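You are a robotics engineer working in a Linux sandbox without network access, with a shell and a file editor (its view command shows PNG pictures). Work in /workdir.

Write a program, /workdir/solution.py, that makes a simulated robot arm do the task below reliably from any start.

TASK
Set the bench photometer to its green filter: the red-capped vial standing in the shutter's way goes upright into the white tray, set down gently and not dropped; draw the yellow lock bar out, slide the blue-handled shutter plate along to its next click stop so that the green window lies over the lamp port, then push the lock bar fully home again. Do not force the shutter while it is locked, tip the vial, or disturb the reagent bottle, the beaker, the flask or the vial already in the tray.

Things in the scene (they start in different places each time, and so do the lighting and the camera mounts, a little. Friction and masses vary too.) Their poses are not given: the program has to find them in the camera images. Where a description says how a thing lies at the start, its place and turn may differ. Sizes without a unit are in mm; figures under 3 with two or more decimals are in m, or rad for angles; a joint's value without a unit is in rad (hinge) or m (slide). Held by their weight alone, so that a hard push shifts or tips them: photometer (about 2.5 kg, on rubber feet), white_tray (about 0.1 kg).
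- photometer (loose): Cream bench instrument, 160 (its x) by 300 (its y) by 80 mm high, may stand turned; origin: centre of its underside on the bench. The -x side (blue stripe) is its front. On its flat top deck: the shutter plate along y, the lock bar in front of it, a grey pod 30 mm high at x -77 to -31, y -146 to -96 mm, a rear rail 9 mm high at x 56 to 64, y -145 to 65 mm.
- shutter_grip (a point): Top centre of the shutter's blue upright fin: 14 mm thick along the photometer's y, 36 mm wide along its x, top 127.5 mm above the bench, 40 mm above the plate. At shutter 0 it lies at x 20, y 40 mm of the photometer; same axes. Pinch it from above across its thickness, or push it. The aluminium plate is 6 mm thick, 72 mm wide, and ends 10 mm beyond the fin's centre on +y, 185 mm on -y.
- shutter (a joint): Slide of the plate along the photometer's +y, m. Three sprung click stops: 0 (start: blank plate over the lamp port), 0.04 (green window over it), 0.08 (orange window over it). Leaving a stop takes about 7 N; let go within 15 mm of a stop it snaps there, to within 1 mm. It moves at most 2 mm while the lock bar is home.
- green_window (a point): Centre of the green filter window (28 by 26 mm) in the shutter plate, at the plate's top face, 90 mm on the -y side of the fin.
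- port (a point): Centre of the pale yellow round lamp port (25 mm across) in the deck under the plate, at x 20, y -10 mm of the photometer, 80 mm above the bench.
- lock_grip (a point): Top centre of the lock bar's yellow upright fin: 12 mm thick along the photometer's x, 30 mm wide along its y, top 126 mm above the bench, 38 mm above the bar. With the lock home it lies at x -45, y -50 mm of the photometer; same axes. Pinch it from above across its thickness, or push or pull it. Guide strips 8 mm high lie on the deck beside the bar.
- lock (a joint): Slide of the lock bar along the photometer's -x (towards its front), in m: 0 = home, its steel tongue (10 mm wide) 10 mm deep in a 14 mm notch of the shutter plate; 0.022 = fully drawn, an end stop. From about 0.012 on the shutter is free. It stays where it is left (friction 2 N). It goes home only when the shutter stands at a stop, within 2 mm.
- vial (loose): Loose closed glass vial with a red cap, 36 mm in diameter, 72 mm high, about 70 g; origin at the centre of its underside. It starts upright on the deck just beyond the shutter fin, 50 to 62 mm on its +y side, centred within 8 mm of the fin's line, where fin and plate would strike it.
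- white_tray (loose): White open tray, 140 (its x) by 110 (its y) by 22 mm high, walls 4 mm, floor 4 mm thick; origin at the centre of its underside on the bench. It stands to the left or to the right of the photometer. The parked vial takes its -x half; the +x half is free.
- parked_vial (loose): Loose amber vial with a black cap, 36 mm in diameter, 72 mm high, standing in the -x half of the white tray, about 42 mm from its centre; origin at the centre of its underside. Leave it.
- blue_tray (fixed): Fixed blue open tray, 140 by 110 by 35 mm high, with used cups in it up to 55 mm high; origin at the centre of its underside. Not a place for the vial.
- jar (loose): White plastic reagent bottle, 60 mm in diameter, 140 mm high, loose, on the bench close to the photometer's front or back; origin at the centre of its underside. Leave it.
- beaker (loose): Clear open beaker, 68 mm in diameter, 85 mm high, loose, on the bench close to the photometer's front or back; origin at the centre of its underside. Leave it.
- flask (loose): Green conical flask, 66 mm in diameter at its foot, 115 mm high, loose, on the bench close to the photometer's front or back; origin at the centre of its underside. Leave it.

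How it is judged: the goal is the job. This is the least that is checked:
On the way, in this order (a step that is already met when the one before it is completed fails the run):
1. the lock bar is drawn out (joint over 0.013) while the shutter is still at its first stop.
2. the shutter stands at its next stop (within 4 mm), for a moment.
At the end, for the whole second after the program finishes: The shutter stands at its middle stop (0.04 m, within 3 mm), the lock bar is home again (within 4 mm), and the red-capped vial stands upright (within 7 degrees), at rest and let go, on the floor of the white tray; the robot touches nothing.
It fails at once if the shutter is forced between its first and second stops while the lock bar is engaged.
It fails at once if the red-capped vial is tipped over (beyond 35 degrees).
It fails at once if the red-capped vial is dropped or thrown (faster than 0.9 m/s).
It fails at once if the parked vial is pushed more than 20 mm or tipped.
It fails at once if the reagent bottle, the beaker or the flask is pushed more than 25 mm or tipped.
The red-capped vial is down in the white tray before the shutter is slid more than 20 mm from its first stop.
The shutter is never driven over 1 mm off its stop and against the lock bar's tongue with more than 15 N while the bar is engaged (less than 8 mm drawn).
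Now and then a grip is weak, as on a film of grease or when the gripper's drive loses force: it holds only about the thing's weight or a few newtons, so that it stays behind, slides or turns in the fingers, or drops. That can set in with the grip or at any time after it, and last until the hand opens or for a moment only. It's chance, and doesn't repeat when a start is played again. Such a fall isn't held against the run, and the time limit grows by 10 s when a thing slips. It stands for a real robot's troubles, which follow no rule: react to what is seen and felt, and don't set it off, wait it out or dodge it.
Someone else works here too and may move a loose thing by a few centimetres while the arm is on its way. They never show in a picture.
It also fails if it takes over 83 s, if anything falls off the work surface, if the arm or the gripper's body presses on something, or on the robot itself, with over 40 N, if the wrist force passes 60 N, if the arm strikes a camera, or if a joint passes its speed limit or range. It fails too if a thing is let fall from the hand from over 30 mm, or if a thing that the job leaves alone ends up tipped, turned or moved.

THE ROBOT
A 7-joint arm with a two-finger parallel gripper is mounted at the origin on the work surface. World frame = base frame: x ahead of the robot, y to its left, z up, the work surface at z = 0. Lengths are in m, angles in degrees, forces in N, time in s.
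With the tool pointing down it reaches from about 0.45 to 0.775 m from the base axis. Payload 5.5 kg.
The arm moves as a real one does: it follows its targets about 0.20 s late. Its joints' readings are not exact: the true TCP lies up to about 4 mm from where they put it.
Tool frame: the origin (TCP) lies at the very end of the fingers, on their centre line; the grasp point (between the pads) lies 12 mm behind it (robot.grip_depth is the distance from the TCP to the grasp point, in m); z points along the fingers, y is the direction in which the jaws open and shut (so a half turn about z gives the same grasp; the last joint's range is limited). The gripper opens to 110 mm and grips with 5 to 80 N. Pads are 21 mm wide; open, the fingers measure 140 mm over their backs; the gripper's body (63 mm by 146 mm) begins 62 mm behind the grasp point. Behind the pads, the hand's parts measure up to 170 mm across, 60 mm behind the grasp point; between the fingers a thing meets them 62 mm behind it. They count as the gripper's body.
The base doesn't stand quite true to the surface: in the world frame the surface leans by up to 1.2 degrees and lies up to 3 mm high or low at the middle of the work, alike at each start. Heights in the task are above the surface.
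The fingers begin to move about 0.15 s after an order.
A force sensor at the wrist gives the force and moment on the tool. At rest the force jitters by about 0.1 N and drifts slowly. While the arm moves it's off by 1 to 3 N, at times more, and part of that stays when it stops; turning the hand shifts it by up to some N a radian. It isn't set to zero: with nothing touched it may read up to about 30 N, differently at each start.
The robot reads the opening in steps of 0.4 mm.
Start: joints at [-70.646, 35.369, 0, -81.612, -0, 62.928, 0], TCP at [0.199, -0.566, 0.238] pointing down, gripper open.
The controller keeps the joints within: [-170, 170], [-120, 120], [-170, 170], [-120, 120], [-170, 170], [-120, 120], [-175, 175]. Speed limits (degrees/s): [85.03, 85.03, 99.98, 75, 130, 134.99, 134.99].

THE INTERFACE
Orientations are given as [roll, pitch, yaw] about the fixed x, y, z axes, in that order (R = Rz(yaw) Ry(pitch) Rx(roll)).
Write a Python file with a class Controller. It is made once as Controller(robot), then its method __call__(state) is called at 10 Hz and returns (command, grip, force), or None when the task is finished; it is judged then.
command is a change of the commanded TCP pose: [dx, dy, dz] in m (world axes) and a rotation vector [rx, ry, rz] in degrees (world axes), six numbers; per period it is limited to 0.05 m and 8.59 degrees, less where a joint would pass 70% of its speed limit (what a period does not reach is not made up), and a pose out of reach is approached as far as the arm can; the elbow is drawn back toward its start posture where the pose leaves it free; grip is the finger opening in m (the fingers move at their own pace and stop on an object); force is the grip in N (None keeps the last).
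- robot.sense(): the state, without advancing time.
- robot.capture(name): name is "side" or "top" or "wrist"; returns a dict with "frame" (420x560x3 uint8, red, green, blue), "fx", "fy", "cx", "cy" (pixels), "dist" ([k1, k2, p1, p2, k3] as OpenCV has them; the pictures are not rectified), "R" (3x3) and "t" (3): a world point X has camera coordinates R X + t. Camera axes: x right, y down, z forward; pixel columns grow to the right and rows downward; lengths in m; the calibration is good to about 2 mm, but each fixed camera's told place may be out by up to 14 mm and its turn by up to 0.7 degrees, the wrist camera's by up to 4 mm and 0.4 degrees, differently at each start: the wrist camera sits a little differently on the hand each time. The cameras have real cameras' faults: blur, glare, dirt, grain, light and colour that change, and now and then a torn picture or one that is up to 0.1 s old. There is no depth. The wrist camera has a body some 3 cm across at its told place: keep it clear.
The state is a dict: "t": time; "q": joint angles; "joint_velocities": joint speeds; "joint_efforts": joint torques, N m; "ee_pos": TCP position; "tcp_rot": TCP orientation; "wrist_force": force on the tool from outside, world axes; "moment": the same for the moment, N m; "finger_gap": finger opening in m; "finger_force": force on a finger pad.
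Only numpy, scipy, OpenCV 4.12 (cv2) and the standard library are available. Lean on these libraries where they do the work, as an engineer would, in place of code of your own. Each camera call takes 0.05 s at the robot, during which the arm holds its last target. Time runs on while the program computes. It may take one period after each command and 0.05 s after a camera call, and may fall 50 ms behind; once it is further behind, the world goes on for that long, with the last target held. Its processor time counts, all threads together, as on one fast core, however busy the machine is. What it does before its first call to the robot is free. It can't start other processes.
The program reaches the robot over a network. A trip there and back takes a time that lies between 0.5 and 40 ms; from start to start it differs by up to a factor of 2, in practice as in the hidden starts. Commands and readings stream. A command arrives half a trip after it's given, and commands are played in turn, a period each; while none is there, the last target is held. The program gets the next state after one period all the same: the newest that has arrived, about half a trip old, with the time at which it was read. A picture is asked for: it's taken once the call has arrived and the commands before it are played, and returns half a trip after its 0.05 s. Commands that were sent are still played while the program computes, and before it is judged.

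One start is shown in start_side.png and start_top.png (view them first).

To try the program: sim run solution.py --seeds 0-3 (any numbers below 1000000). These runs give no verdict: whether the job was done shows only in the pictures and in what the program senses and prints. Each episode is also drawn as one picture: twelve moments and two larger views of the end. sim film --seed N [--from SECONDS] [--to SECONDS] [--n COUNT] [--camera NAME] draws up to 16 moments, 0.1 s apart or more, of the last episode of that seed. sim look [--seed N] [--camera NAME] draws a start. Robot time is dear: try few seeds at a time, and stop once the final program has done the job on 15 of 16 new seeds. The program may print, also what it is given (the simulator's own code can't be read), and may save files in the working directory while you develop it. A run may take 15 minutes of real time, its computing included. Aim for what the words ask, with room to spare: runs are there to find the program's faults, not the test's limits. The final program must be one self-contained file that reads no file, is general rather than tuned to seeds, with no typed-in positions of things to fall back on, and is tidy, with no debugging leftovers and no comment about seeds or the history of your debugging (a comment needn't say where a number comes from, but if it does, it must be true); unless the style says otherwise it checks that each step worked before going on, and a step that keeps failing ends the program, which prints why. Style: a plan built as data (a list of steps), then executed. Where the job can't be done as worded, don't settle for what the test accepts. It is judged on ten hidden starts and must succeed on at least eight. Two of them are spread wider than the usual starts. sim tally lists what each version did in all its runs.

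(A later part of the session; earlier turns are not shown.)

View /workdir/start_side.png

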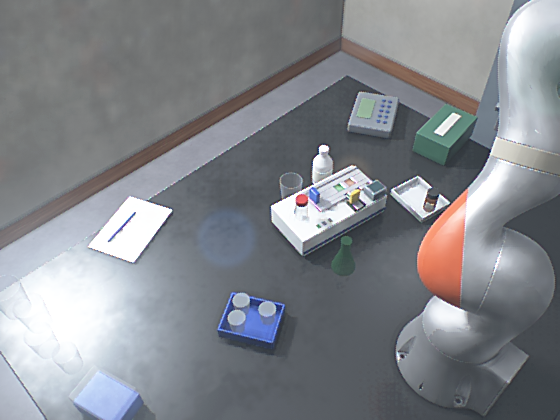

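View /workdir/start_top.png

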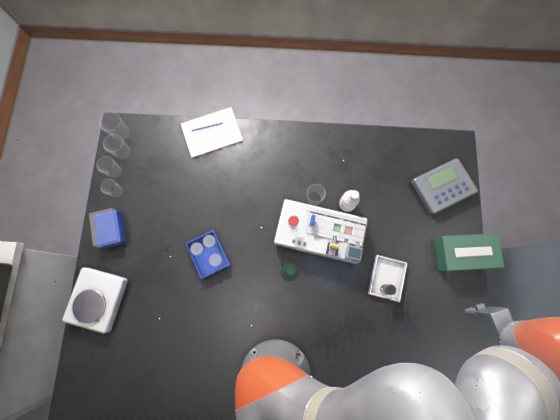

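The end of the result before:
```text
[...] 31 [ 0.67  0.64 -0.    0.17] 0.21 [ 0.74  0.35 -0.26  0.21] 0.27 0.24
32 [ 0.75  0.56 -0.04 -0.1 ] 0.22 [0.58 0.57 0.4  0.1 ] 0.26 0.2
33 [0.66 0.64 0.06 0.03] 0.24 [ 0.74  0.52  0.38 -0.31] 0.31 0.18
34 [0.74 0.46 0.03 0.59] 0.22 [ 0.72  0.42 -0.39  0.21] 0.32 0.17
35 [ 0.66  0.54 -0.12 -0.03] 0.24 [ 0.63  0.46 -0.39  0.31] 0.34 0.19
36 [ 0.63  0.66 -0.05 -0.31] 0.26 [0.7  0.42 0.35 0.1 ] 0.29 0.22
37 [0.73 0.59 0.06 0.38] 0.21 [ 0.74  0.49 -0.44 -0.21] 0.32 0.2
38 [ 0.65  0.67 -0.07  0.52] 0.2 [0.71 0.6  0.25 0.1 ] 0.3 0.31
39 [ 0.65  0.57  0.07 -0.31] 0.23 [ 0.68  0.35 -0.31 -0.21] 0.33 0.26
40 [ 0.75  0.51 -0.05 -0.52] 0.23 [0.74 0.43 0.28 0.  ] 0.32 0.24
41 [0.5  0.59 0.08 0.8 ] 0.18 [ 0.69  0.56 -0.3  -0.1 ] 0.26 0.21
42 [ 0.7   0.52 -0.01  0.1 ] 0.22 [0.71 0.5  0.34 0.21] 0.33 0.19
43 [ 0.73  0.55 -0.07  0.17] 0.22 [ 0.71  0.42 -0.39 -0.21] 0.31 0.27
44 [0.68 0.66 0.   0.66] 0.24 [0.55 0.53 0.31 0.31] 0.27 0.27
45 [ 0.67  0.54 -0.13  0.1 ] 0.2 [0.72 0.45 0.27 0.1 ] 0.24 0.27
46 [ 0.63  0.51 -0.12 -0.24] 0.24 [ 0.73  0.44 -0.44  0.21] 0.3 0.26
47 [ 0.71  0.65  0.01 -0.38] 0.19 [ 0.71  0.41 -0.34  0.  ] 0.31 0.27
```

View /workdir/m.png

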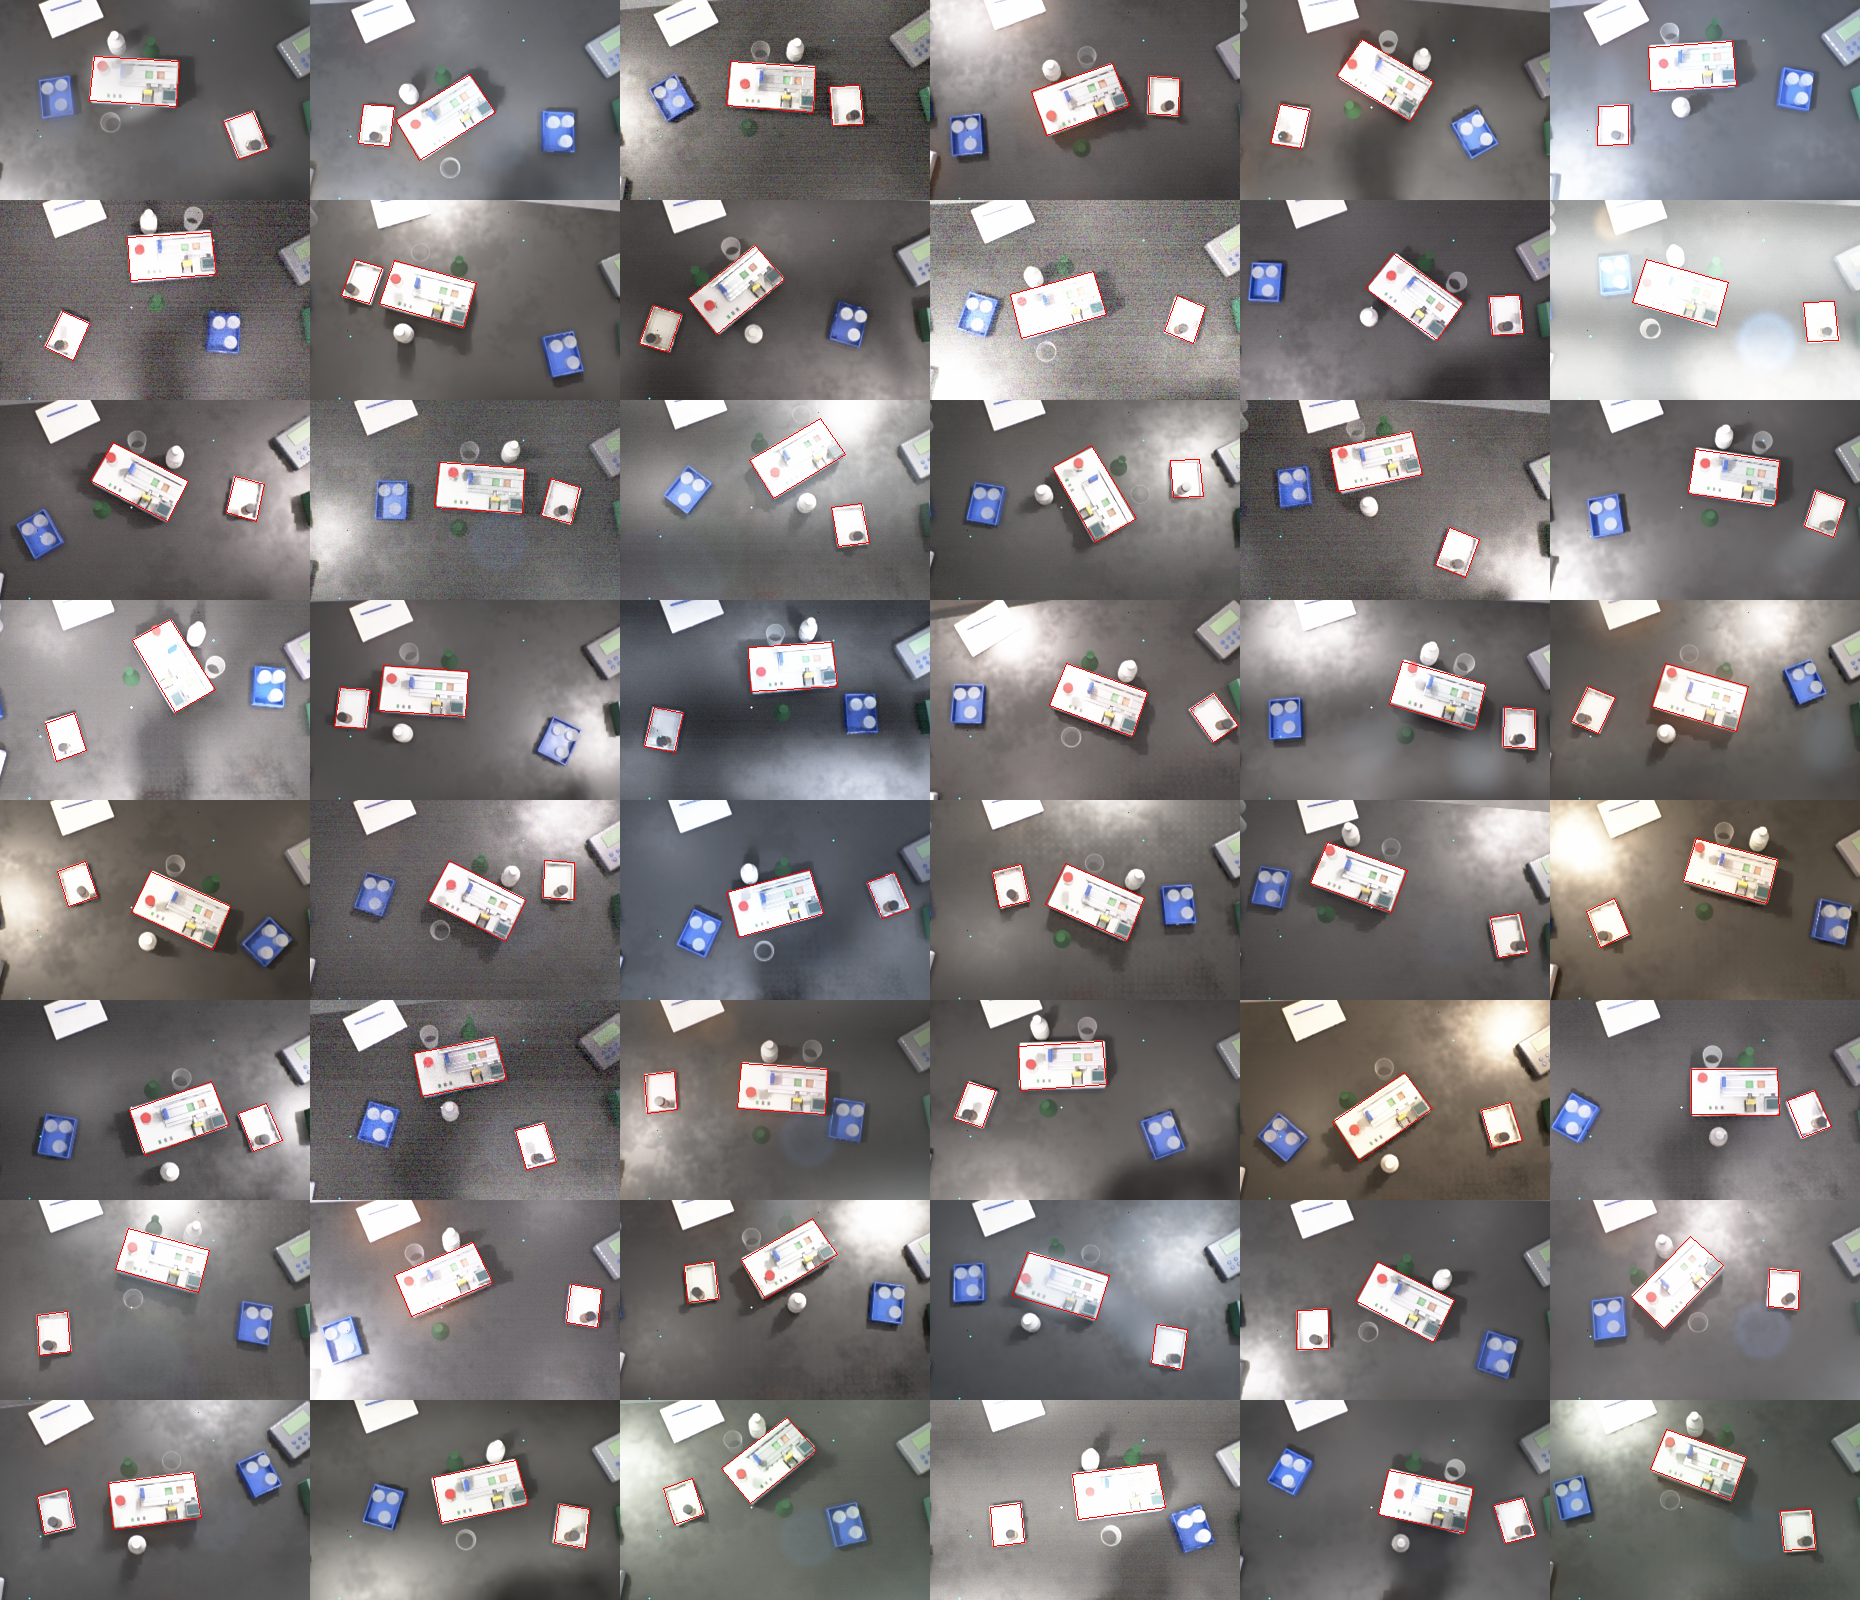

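```bash
cd /workdir; cat vis.py > probe2.py; cat >> probe2.py <<'E'
import pickle,time,os
Ro=Rotation
class Controller:
    def __init__(s,robot):
        s.r=robot; s.g=s.run(); s.log=[]
    def __call__(s,st):
        s.st=st
        return next(s.g,None)
    def cap(s,n):
        c=s.r.capture(n); s.log.append((n,c,s.r.sense())); return c
    def go(s,p,psi,T,grip=.07):
        R=Ro.from_euler('xyz',[np.pi,0,np.pi+psi])
        p0,R0=s.p.copy(),s.R; rv=(R*R0.inv()).as_rotvec(); n=int(T*10)
        for i in range(1,n+6):
            u=min(i/n,1); u=u*u*(3-2*u)
            pn=p0+(np.array(p)-p0)*u; Rn=Ro.from_rotvec(rv*u)*R0
            c=np.r_[pn-s.p,(Rn*s.R.inv()).as_rotvec(degrees=True)]
            s.p,s.R=pn,Rn
            yield c,grip,20
    def run(s):
        st=s.st
        s.p=np.array(st['ee_pos']); s.R=Ro.from_euler('xyz',st['tcp_rot'],degrees=True)
        v=View(s.cap('top')); s.cap('side')
        p=find_outline(v,(.16,.3),.08,np.array([.58,0]),.3,np.radians(np.arange(-90,90,4)),.005)[0]
        def allowed(q):
            l=(q-p[1:3])@rot2(p[3]); r=np.hypot(q[...,0],q[...,1])
            return ((abs(l[...,0])>.11)|(abs(l[...,1])>.18))&(r<.83)&(r>.35)
        T=find_outline(v,(.14,.11),.022,np.array([.55,0]),.56,np.radians(np.arange(-90,90,6)),.005,allowed)[0]
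        print(p,T)
        W=lambda x,y,z,p=p:np.r_[np.array(p[1:3])+rot2(p[3])@[x,y],z]
        f=p[3]; sg=1 if f<.9 else -1
        yield from s.go(W(-.03,0,.25),f,3.2); s.cap('wrist');s.cap('wrist')
        yield from s.go(W(0,-.03*sg,.25),f+sg*np.pi/2,1.8); s.cap('wrist')
        yield from s.go(W(.02,.096,.19),f+sg*np.pi/2,.8); s.cap('wrist')
        yield from s.go(W(-.045,-.05,.19),f+sg*np.pi/2,.9); s.cap('wrist')
        yield from s.go(W(-.04,0,.22,T),T[3],2.5); s.cap('wrist')
        pickle.dump((s.log,p,T),open(f'data/p2_{time.time():.0f}.pkl','wb'))
E
for s in 24 2 29 18 45; do sim run probe2.py --seeds $s; mv data/p2_*.pkl data/views_$s.pkl; done
python3 -c "
import cv2,numpy as np,pickle
rows=[]
for s in (24,2,29,18,45):
  L=pickle.load(open(f'data/views_{s}.pkl','rb'))[0]
  rows.append(np.hstack([L[i][1]['frame'][:340,80:500,::-1] for i in (2,4,5,6,7)]))
cv2.imwrite('m.png',np.vstack(rows))
"
```

View /workdir/m.png

```text
seed 24: ran (13.91 s, 0.16 s of it while the program computed)
  peaks (forces smoothed over 0.04 s; joint_speed as a share of its limit): {'wrist_N': 1.71, 'joint_speed': 0.55}
  printed:
    (np.float32(0.7481481), np.float64(0.4683646322930658), np.float64(-0.0627498579834058), np.float64(-0.3839724354387525)) (np.float32(0.6794237), np.float64(0.5634562034518574), np.float64(0.3145535416883145), np.float64(0.3141592653589793))
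seed 24 drawn, picture: /workdir/pics/film_2_24.png
1 run
seed 2: ran (13.85 s, 0.17 s of it while the program computed)
  peaks (forces smoothed over 0.04 s; joint_speed as a share of its limit): {'wrist_N': 1.71, 'joint_speed': 0.53}
  printed:
    (np.float32(0.74753714), np.float64(0.5742077203466043), np.float64(-0.004055797876726388), np.float64(-0.17453292519943295)) (np.float32(0.73655546), np.float64(0.4814737967866644), np.float64(-0.26931238269556906), np.float64(-0.10471975511965978))
seed 2 drawn, picture: /workdir/pics/film_3_2.png
1 run
seed 29: ran (13.83 s, 0.14 s of it while the program computed)
  peaks (forces smoothed over 0.04 s; joint_speed as a share of its limit): {'wrist_N': 1.72, 'joint_speed': 0.53}
  printed:
    (np.float32(0.7402061), np.float64(0.607466721180386), np.float64(-0.07726952327793235), np.float64(-0.3141592653589793)) (np.float32(0.68290555), np.float64(0.443151031728705), np.float64(0.36291637876976535), np.float64(0.4188790204786391))
seed 29 drawn, picture: /workdir/pics/film_4_29.png
1 run
seed 18: ran (13.86 s, 0.11 s of it while the program computed)
  peaks (forces smoothed over 0.04 s; joint_speed as a share of its limit): {'wrist_N': 1.72, 'joint_speed': 0.68}
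  printed:
    (np.float32(0.71888363), np.float64(0.6202756368155565), np.float64(-0.04558369312705351), np.float64(-1.0122909661567112)) (np.float32(0.67777574), np.float64(0.36278938838725827), np.float64(0.3334699190325615), np.float64(0.3141592653589793))
seed 18 drawn, picture: /workdir/pics/film_5_18.png
1 run
seed 45: ran (13.88 s, 0.13 s of it while the program computed)
  peaks (forces smoothed over 0.04 s; joint_speed as a share of its limit): {'wrist_N': 1.73, 'joint_speed': 0.62}
  printed:
    (np.float32(0.67776763), np.float64(0.5498609118927519), np.float64(-0.11701126171468941), np.float64(0.17453292519943295)) (np.float32(0.6815655), np.float64(0.42612601561515245), np.float64(0.2701485443096493), np.float64(0.20943951023931956))
seed 45 drawn, picture: /workdir/pics/film_6_45.png
1 run
```

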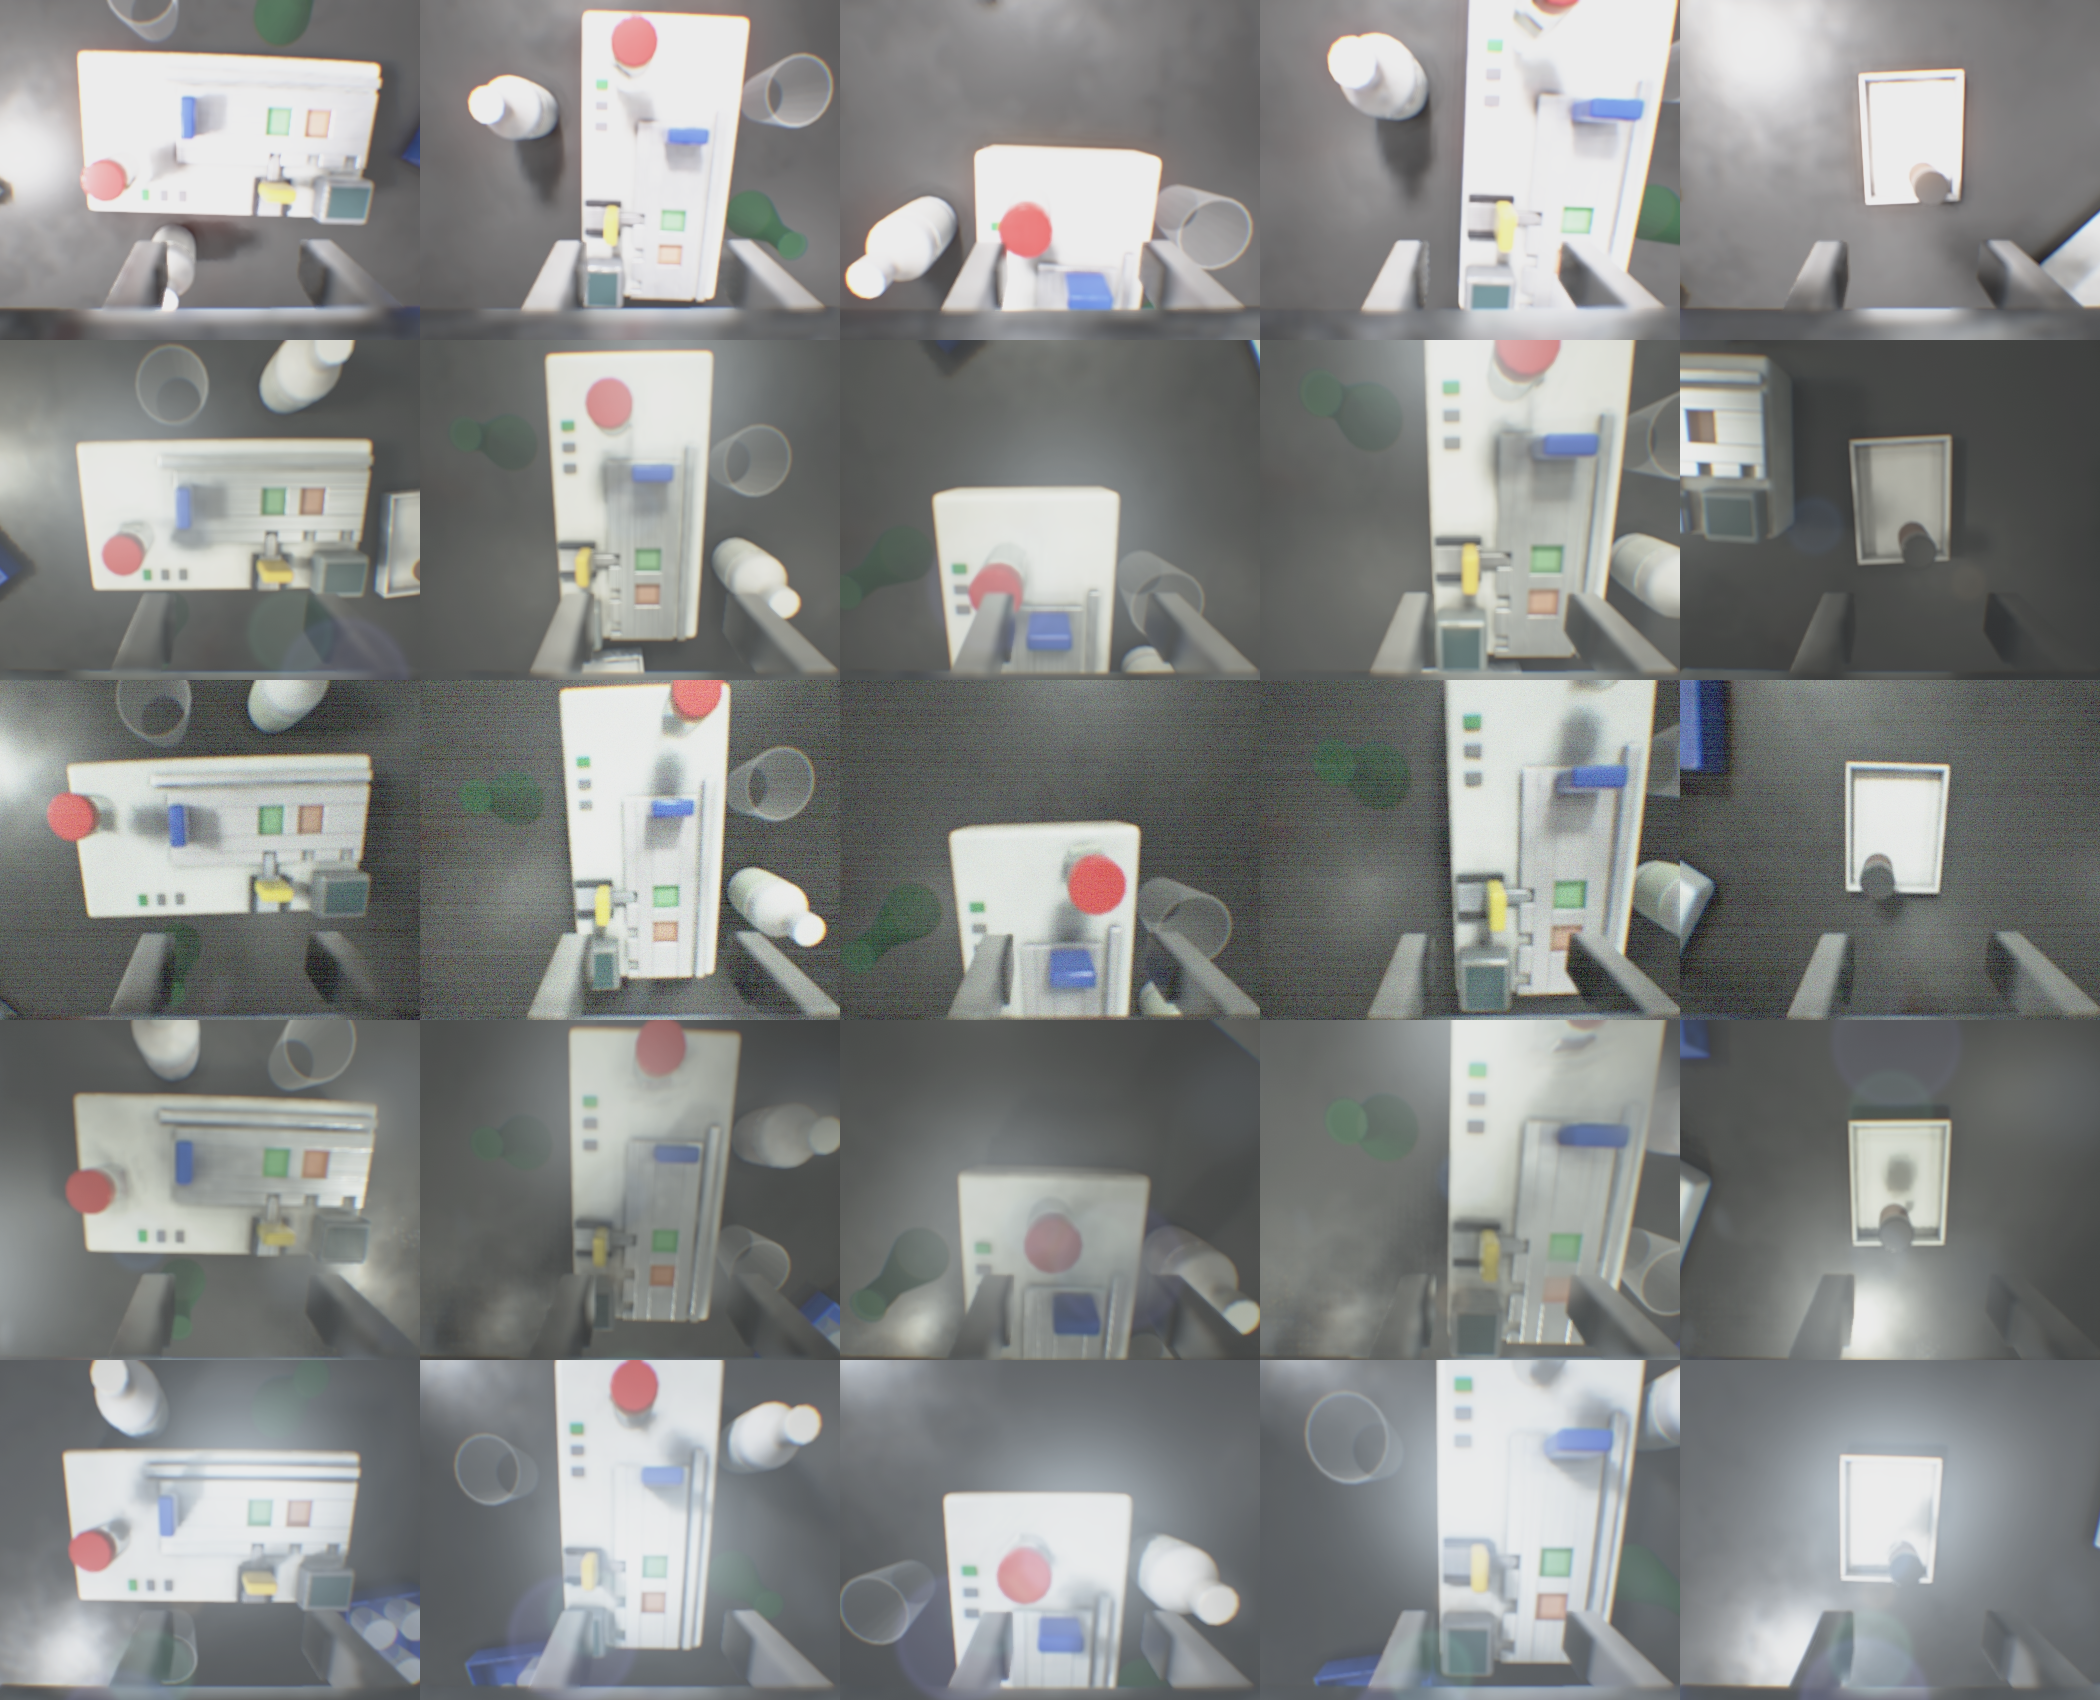

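```bash
cd /workdir; cat > part1.py <<'E'
"""Set the bench photometer to its green filter.

The job is the list PLAN at the end of this file. Each step has an action and a check, and is
tried again if either fails. The top camera finds things roughly, the wrist camera measures them,
and the wrist force guards the contacts. Lengths are in m and angles in rad.
"""
from dataclasses import dataclass, field
from itertools import product
from typing import Callable

import cv2
import numpy as np
from scipy.optimize import least_squares
from scipy.spatial.transform import Rotation

cv2.setNumThreads(1)

# ---------------------------------------------------------------- dimensions

DECK_SIZE, DECK_HEIGHT = (0.160, 0.300), 0.080
TRAY_SIZE, TRAY_HEIGHT, TRAY_WALL = (0.140, 0.110), 0.022, 0.004
VIAL_RADIUS, VIAL_HEIGHT, CAP_HEIGHT = 0.018, 0.072, 0.012
FINGER_THICKNESS, PAD_WIDTH = 0.015, 0.021


def box(centre, size):
    """Corners of a box."""
    return np.array(centre) + np.array(list(product((-0.5, 0.5), repeat=3))) * size


def cylinder(radius, bottom, top):
    """Points on both rims of an upright cylinder about the origin."""
    turn = np.linspace(0, 2 * np.pi, 20, endpoint=False)
    return np.array([(radius * np.cos(a), radius * np.sin(a), z) for a in turn for z in (bottom, top)])


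def rectangle(size, z):
    """Corners of a level rectangle about the origin."""
    return np.array([(i * size[0] / 2, j * size[1] / 2, z) for i, j in ((1, 1), (1, -1), (-1, -1), (-1, 1))])


@dataclass(eq=False)
class Slider:
    """A sliding part with a fin, in the photometer's frame."""
    name: str
    top: np.ndarray       # top centre of the fin at joint value 0
    axis: np.ndarray      # direction of travel
    travel: float
    thickness: float
    index: int            # place of its joint value in Photometer.state


SHUTTER = Slider("shutter", np.array([0.020, 0.040, 0.1275]), np.array([0.0, 1, 0]), 0.080, 0.014, 12)
LOCK = Slider("lock bar", np.array([-0.045, -0.050, 0.126]), np.array([-1.0, 0, 0]), 0.022, 0.012, 13)

# Coloured parts of the photometer: colour, shape at joint value 0, the slider that carries it.
MARKS = (
    ("blue", box((0.020, 0.040, 0.1075), (0.036, 0.014, 0.040)), SHUTTER),
    ("green", box((0.020, -0.050, 0.0875), (0.028, 0.026, 0)), SHUTTER),
    ("orange", box((0.020, -0.090, 0.0875), (0.028, 0.026, 0)), SHUTTER),
    ("yellow", box((-0.045, -0.050, 0.107), (0.012, 0.030, 0.038)), LOCK),
)
CAP = cylinder(VIAL_RADIUS, -CAP_HEIGHT, 0)

COLOURS = {
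    "red": lambda r, g, b: r - np.maximum(g, b) - 0.5 * np.abs(g - b),
    "green": lambda r, g, b: g - (r + b) / 2,
    "blue": lambda r, g, b: b - (r + g) / 2,
    "yellow": lambda r, g, b: np.minimum(r, g) - b,
    "orange": lambda r, g, b: r - (g + b) / 2,
}


class StepFailed(Exception):
    """An attempt at a step did not work; the message says why."""


def rot2(angle):
    c, s = np.cos(angle), np.sin(angle)
    return np.array([[c, -s], [s, c]])


def direction(angle):
    return np.array([np.cos(angle), np.sin(angle), 0.0])


def wrap(angle):
    return (angle + np.pi) % (2 * np.pi) - np.pi


def distance_to_rectangle(points, centre, size):
    """Distance in the plane from points to a rectangle that lies along the axes."""
    outside = np.abs(np.asarray(points)[..., :2] - centre) - np.array(size) / 2
    return np.linalg.norm(np.maximum(outside, 0), axis=-1)


# ---------------------------------------------------------------- pictures

class View:
    """A picture with its camera. `free` is 1 where the hand does not hide the scene."""

    def __init__(self, shots):
        frames = [shot["frame"] for shot in shots]
        if len(frames) == 3:    # the median of three removes a torn picture and some grain
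            a, b, c = frames
            frames = [np.maximum(np.minimum(a, b), np.minimum(np.maximum(a, b), c))]
        self.image = cv2.medianBlur(np.ascontiguousarray(frames[-1]), 3).astype(np.float32)
        self.free = np.ones(self.image.shape[:2], np.float32)
        shot = shots[-1]
        self.focal = np.array([shot["fx"], shot["fy"]])
        self.centre = np.array([shot["cx"], shot["cy"]])
        self.dist = np.asarray(shot["dist"], float)
        self.told_R = np.asarray(shot["R"], float)
        self.told_eye = -self.told_R.T @ np.asarray(shot["t"], float)
        self.correct(np.zeros(6))

    def correct(self, mount):
        """Apply a shift and a turn, in camera axes, to the camera's told pose."""
        self.eye = self.told_eye + self.told_R.T @ mount[:3]
        self.R = cv2.Rodrigues(np.array(mount[3:]))[0] @ self.told_R

    def project(self, points):
        """Pixels of world points. Rays far outside the picture are clipped to keep the lens model valid."""
        cam = (np.asarray(points) - self.eye) @ self.R.T
        ray = np.clip(cam[..., :2] / np.maximum(cam[..., 2:], 1e-3), -1.3, 1.3)
        x, y = ray[..., 0], ray[..., 1]
        k1, k2, p1, p2, k3 = self.dist
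        r2 = x * x + y * y
        radial = 1 + r2 * (k1 + r2 * (k2 + r2 * k3))
        u = x * radial + 2 * p1 * x * y + p2 * (r2 + 2 * x * x)
        v = y * radial + p1 * (r2 + 2 * y * y) + 2 * p2 * x * y
        return np.stack([u, v], -1) * self.focal + self.centre

    def ray(self, pixel):
        """Unit direction in the world of a pixel's line of sight."""
        normal = ((np.asarray(pixel, float) - self.centre) / self.focal).reshape(1, 1, 2)
        ray = self.R.T @ np.r_[cv2.undistortPoints(normal, np.eye(3), self.dist).ravel(), 1]
        return ray / np.linalg.norm(ray)

    def on_plane(self, pixel, z):
        ray = self.ray(pixel)
        return self.eye + ray * (z - self.eye[2]) / ray[2]

    def silhouette(self, points):
        return cv2.convexHull(self.project(points).astype(np.float32))[:, 0]

    def fill(self, points):
        """Mask of the convex body that the world points span."""
        mask = np.zeros(self.free.shape, np.uint8)
        return cv2.fillConvexPoly(mask, self.silhouette(points).round().astype(np.int32), 1)

    def hide(self, points):
        self.free[self.fill(points) > 0] = 0

    def colour(self, name):
        return cv2.GaussianBlur(COLOURS[name](*cv2.split(self.image)), (0, 0), 1.2)

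    def flatten(self, layer, centre, z, half, step):
        """Resample an image layer on a level grid at height z: columns along x, rows along y."""
        axis = np.arange(-half, half + 1) * step
        x, y = np.meshgrid(axis + centre[0], axis + centre[1])
        pixels = self.project(np.stack([x, y, np.full_like(x, z)], -1)).astype(np.float32)
        return cv2.remap(layer, pixels, None, cv2.INTER_LINEAR)


def centroid(polygon):
    m = cv2.moments(polygon)
    return np.array([m["m10"], m["m01"]]) / m["m00"]


def find_outline(view, size, z, centre, reach, yaws, step, allowed=None):
    """Best pose (x, y, yaw) of a white level rectangle within reach of centre, and its score (0 to 1)."""
    half = int((reach + np.hypot(*size) / 2) / step) + 4
    white = cv2.GaussianBlur(view.flatten(view.image.min(2), centre, z, half, step), (0, 0), 0.8)
    free = cv2.erode(view.flatten(view.free, centre, z, half, step), np.ones((5, 5)))
    axis = np.arange(-half, half + 1) * step
    grid = np.stack(np.meshgrid(axis, axis), -1)
    valid = np.linalg.norm(grid, axis=-1) <= reach
    if allowed is not None:
        valid &= allowed(grid + centre[:2])
    layers = np.dstack([white, free, valid.astype(np.float32)])
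    a, b = (int(round(length / 2 / step)) for length in size)
    best_score, best_pose = -np.inf, None
    for yaw in yaws:
        turn = cv2.getRotationMatrix2D((half, half), np.degrees(yaw), 1)
        white, free, valid = cv2.split(cv2.warpAffine(layers, turn, layers.shape[:2]))
        gx, gy = cv2.Sobel(white, -1, 1, 0, scale=0.25), cv2.Sobel(white, -1, 0, 1, scale=0.25)
        gain = free / (cv2.magnitude(gx, gy) + 25)
        along_y, along_x = (1, 2 * b - 1), (2 * a - 1, 1)
        ex = cv2.blur(gx * gain, along_y) / np.maximum(cv2.blur(free, along_y), 0.5)
        ey = cv2.blur(gy * gain, along_x) / np.maximum(cv2.blur(free, along_x), 0.5)
        sides = np.array([np.roll(ex, a, 1), -np.roll(ex, -a, 1), np.roll(ey, b, 0), -np.roll(ey, -b, 0)])
        score = np.where(valid > 0.5, 0.7 * sides.mean(0) + 0.3 * sides.min(0), -1)
        row, col = np.unravel_index(score.argmax(), score.shape)
        if score[row, col] > best_score:
            best_score = float(score[row, col])
            best_pose = np.r_[centre[:2] + rot2(yaw) @ axis[[col, row]], yaw]
    return best_pose, best_score


def find_patch(view, colour, shape, region):
    """Centre pixel and relative area of a coloured body that looks like `shape` and lies in the
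    mask `region`; None unless it is plainly seen and not cut off."""
    layer = view.colour(colour)
    region = (region > 0) & (view.free > 0)
    if region.sum() < 30:
        return None
    area = cv2.contourArea(view.silhouette(shape))
    width = max(3, int(0.6 * np.sqrt(area)))
    ring = cv2.dilate(region.astype(np.uint8), np.ones((21, 21))) > 0
    ground = np.median(layer[ring])
    response = np.where(region, cv2.blur(layer, (width, width)), -255)
    row, col = np.unravel_index(response.argmax(), response.shape)
    contrast = response[row, col] - ground
    if contrast < 8:
        return None
    _, labels = cv2.connectedComponents((layer > ground + 0.5 * contrast).astype(np.uint8))
    if labels[row, col] == 0:
        return None
    hull = cv2.convexHull(cv2.findNonZero((labels == labels[row, col]).astype(np.uint8)))[:, 0]
    share = cv2.contourArea(hull) / area
    clear = cv2.erode(view.free, np.ones((3, 3)), borderValue=0)[hull[:, 1], hull[:, 0]].all()
    return (centroid(hull), share) if clear and 0.3 < share < 1.8 else None


def grown(points, margin):
    """The points, spread by a margin along x and y."""
    return (np.asarray(points)[:, None] + rectangle((2 * margin, 2 * margin), 0)).reshape(-1, 3)


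# ---------------------------------------------------------------- the things

class Photometer:
    """Running estimate of the photometer, its two sliders and the wrist camera's mounting error.

    state: x, y, z, yaw, two leans, the camera's shift (3) and turn (3), shutter, lock.
    Seeing the same marks with the hand turned differently is what reveals the mounting error.
    """
    POSE = [0, 1, 3]

    def __init__(self, pose):
        self.state = np.zeros(14)
        self.state[self.POSE] = pose
        self.cov = np.diag(np.square([0.03, 0.03, 0.004, 0.1, 0.01, 0.01] + [0.002] * 3 + [0.004] * 3 + [3e-4] * 2))

    @property
    def yaw(self):
        return self.state[3]

    @property
    def bench(self):
        return self.state[2]

    @property
    def mount(self):
        return self.state[6:12]

    def value(self, slider):
        return self.state[slider.index]

    def world(self, points, state=None):
        s = self.state if state is None else state
        R = cv2.Rodrigues(np.r_[s[4:6], 0])[0] @ cv2.Rodrigues(np.r_[0, 0, s[3]])[0]
        return np.asarray(points) @ R.T + s[:3]

    def local(self, points):
        """Plan position of world points in the photometer's frame."""
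        return (np.asarray(points)[..., :2] - self.state[:2]) @ rot2(self.yaw)

    def forget(self, index, spread):
        self.cov[index, :] = self.cov[:, index] = 0
        self.cov[index, index] = np.square(spread)

    def expect(self, slider, value):
        """Note that a slider was handled and may now be anywhere, most likely at `value`."""
        self.state[slider.index] = value
        self.forget(slider.index, 0.02)

    def update(self, view):
        """Fit the estimate to a wrist view; returns the sliders that were seen in it."""
        view.correct(self.mount)
        top = self.bench + DECK_HEIGHT
        pose, _ = find_outline(view, DECK_SIZE, top, self.state[:2], 0.07,
                               self.yaw + np.radians(np.arange(-21, 22, 3)), 0.004)
        pose, score = find_outline(view, DECK_SIZE, top, pose, 0.008,
                                   pose[2] + np.radians(np.arange(-2, 2.1, 1)), 0.002)
        if score < 0.12:
            raise StepFailed("the photometer's outline is not visible from the wrist")
        guess = self.state.copy()
        guess[self.POSE] = pose
        corners = rectangle(DECK_SIZE, DECK_HEIGHT)
        corner_pixels = view.project(self.world(corners, guess))
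        marks = []
        for colour, shape, slider in MARKS:
            known = self.cov[slider.index, slider.index] < 0.005 ** 2
            ends = [self.value(slider)] if known else [0, slider.travel]
            span = np.vstack([shape + end * slider.axis for end in ends])
            body = self.world(shape + self.value(slider) * slider.axis, guess)
            found = find_patch(view, colour, body, view.fill(self.world(grown(span, 0.004), guess)))
            if found:    # a fin's side may be washed out, which shifts its patch
                side = np.linalg.norm(np.subtract(*view.project(body[:2])))
                marks.append((shape, slider, found[0], 0.8 + 0.15 * side))
        if len(marks) < 2:
            raise StepFailed("the photometer's fins and windows are not visible from the wrist")

        shift = pose - self.state[self.POSE]
        if np.hypot(*shift[:2]) > 0.010 or abs(shift[2]) > 0.04:
            self.forget(self.POSE, [0.03, 0.03, 0.1])
        self.cov[self.POSE, self.POSE] += np.square([7e-4, 7e-4, 0.003])
        whiten = np.linalg.cholesky(np.linalg.inv(self.cov)).T

        def residuals(state):
            view.correct(state[6:12])
            errors = [whiten @ (state - self.state),
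                      (view.project(self.world(corners, state)) - corner_pixels).ravel() / 3]
            for shape, slider, pixel, spread in marks:
                body = self.world(shape + state[slider.index] * slider.axis, state)
                errors.append((centroid(view.silhouette(body)) - pixel) / spread)
            return np.concatenate(errors)

        # The fit runs on 1 + change, so that the relative difference step is the same for all entries.
        fit = least_squares(lambda x: residuals(guess + x - 1), np.ones(14), diff_step=1e-4, max_nfev=8, ftol=1e-3)
        if np.abs(fit.fun).max() > 5:
            raise StepFailed("the wrist view does not match the photometer")
        self.state, self.cov = guess + fit.x - 1, np.linalg.inv(fit.jac.T @ fit.jac)
        view.correct(self.mount)
        return {slider for _, slider, _, _ in marks}


def find_cap(view, near, reach):
    """Top centre of the red cap, taken to be at the height of `near`, and its relative area."""
    found = find_patch(view, "red", CAP + near, view.fill(grown([near], reach)))
    if found is None:
        return None
    top = view.on_plane(found[0], near[2] - CAP_HEIGHT / 2)
    return np.r_[top[:2], near[2]], found[1]
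E
cat > t2.py <<'E'
from part1 import *
import pickle,time
np.set_printoptions(precision=1,suppress=True,linewidth=200)
rows=[]
def hand(v,st):
    R=Rotation.from_euler('xyz',st['tcp_rot'],degrees=True); g=st['finger_gap']
    parts=[box((0,s*(g+.015)/2,-.036),(.029,.021,.078)) for s in(1,-1)]+[box((0,0,-.08),(.069,.18,.02))]
    for p in parts: v.hide(R.apply(p)+st['ee_pos'])
for s in (24,2,29,18,45):
    L,p,T=pickle.load(open(f'data/views_{s}.pkl','rb')); P=Photometer(p[1:]); row=[]
    print('seed',s,np.array(p[1:])*1e3)
    for i in (2,4,5,6,7):
        v=View([L[i][1]]); hand(v,L[i][2]); t=time.time(); im=L[i][1]['frame'][...,::-1].copy()
        v.correct(P.mount)
        if i in(2,4,6):
            if i==6: P.expect(LOCK,.01); P.expect(SHUTTER,.0)
            try: seen=P.update(v)
            except StepFailed as e: print(e)
            print(i,P.state*1e3,len(seen),round(time.time()-t,2))
        if i<6:
            c=find_cap(v,P.world([0,.09,.152]),.08); print('   cap',c and (c[0]*1e3,c[1]))
            if c: cv2.polylines(im,[v.silhouette(CAP+c[0]).round().astype(np.int32)],1,(0,0,0))
        if i==7:
            q,sc=find_outline(v,TRAY_SIZE,P.bench+.022,np.array(T[1:3]),.07,T[3]+np.radians(np.arange(-24,25,3)),.0025); print('  tray',q*1e3,sc,np.array(T[1:])*1e3)
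        for sh in [m[1] for m in MARKS]+[rectangle(DECK_SIZE,.08)]:
            cv2.polylines(im,[v.silhouette(P.world(sh)).round().astype(np.int32)],1,(0,0,255))
        im[v.free==0,0]=255
        row.append(im[:340,80:500])
    print(np.sqrt(np.diag(P.cov))*1e3)
    rows.append(np.hstack(row[:4]))
cv2.imwrite('m.png',np.vstack(rows))
E
python3 t2.py
```

View /workdir/m.png

```text
seed 24 [ 468.4  -62.7 -384. ]
2 [ 489.7  -79.3   -2.6 -420.6    3.1   -0.2   -0.     0.3   -0.6    0.1   -0.5   -0.1    0.     0. ] 2 0.12
   cap (array([503. ,  32.4, 149.7]), 0.7797237690189214)
4 [ 485.   -80.8   -2.5 -421.     3.3    1.2    2.3    2.6    0.1    3.    -3.2   -0.7    0.     0. ] 2 0.11
   cap (array([498.8,  30.3, 149.7]), 0.8240304490532112)
   cap None
the wrist view does not match the photometer
6 [ 485.   -80.8   -2.5 -421.     3.3    1.2    2.3    2.6    0.1    3.    -3.2   -0.7    0.    10. ] 2 0.11
  tray [580.  299.5 366.5] 0.6007776260375977 [563.5 314.6 314.2]
[ 30.   30.    2.1 100.    8.    8.5   1.2   1.2   1.8   3.3   3.4   4.   20.   20. ]
seed 2 [ 574.2   -4.1 -174.5]
2 [ 558.4   -6.2   -0.4 -158.4   -1.6   -1.7   -0.    -0.    -0.1    0.2    0.2    0.     0.     0. ] 2 0.1
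   cap (array([556.6,  88.5, 151.5]), 0.7639127541733586)
4 [ 561.5   -6.1   -1.1 -165.2   -4.4   -1.5   -0.8   -1.7   -0.8   -2.5    0.9    0.3    0.1    0. ] 1 0.09
   cap (array([560. ,  88.6, 150.6]), 0.8425293068270968)
   cap None
the wrist view does not match the photometer
6 [ 561.5   -6.1   -1.1 -165.2   -4.4   -1.5   -0.8   -1.7   -0.8   -2.5    0.9    0.3    0.    10. ] 1 0.1
  tray [ 473.9 -271.4  -52.4] 0.5282081961631775 [ 481.5 -269.3 -104.7]
[ 30.   30.    2.2 100.    7.6   9.1   1.2   1.2   1.8   3.4   3.4   4.   20.   20. ]
seed 29 [ 607.5  -77.3 -314.2]
2 [ 612.3  -79.2    0.9 -284.3    0.5   -1.    -0.    -0.     0.2    0.1   -0.1   -0.1   -0.     0. ] 2 0.1
   cap (array([677.4,  31.2, 153. ]), 1.0298653292151105)
4 [ 614.   -79.9    1.  -285.6    0.6   -1.1    0.    -1.2   -0.1   -1.4   -0.2   -0.    -0.     0. ] 1 0.1
   cap None
   cap (array([678. ,  25.6, 153.1]), 1.0113139451294955)
the wrist view does not match the photometer
6 [ 614.   -79.9    1.  -285.6    0.6   -1.1    0.    -1.2   -0.1   -1.4   -0.2   -0.     0.    10. ] 1 0.1
  tray [446.  369.4 366.5] 0.6097068786621094 [443.2 362.9 418.9]
[ 30.   30.    2.1 100.    7.8   8.8   1.2   1.2   1.8   3.3   3.4   4.   20.   20. ]
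seed 18 [  620.3   -45.6 -1012.3]
2 [  619.3   -53.      0.7 -1043.9    -0.4    -2.3    -0.     -0.      0.2     0.3    -0.2    -0.     -0.      0. ] 2 0.11
   cap (array([718.7,  10.1, 152.9]), 0.9429951864063291)
4 [  621.1   -54.6     0.9 -1042.7    -0.3    -0.6    -0.7    -1.6    -0.2    -2.      0.2     0.1     0.      0. ] 1 0.08
   cap None
   cap (array([714.2,   5.6, 152.9]), 0.9279645550887036)
the wrist view does not match the photometer
6 [  621.1   -54.6     0.9 -1042.7    -0.3    -0.6    -0.7    -1.6    -0.2    -2.      0.2     0.1     0.     10. ] 1 0.1
  tray [358.8 329.5 314.2] 0.5450040698051453 [362.8 333.5 314.2]
[ 30.   30.    2.1 100.    8.6   8.    1.2   1.2   1.8   3.3   3.4   4.   20.   20. ]
seed 45 [ 549.9 -117.   174.5]
2 [ 542.9 -107.4    0.4  158.1   -1.3   -2.4    0.    -0.     0.1    0.3    0.2    0.1    0.     0. ] 2 0.09
   cap (array([518. ,  -7.1, 152.2]), 0.7999672911844599)
the photometer's fins and windows are not visible from the wrist
4 [ 542.9 -107.4    0.4  158.1   -1.3   -2.4    0.    -0.     0.1    0.3    0.2    0.1    0.     0. ] 2 0.06
   cap None
   cap None
the photometer's fins and windows are not visible from the wrist
6 [ 542.9 -107.4    0.4  158.1   -1.3   -2.4    0.    -0.     0.1    0.3    0.2    0.1    0.    10. ] 2 0.06
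  tray [414.7 278.5 157.1] 0.5110906362533569 [426.1 270.1 209.4]
[ 2.6  2.6  2.4  8.3  8.9  9.5  2.   2.   1.8  4.   3.9  4.  20.  20. ]
```

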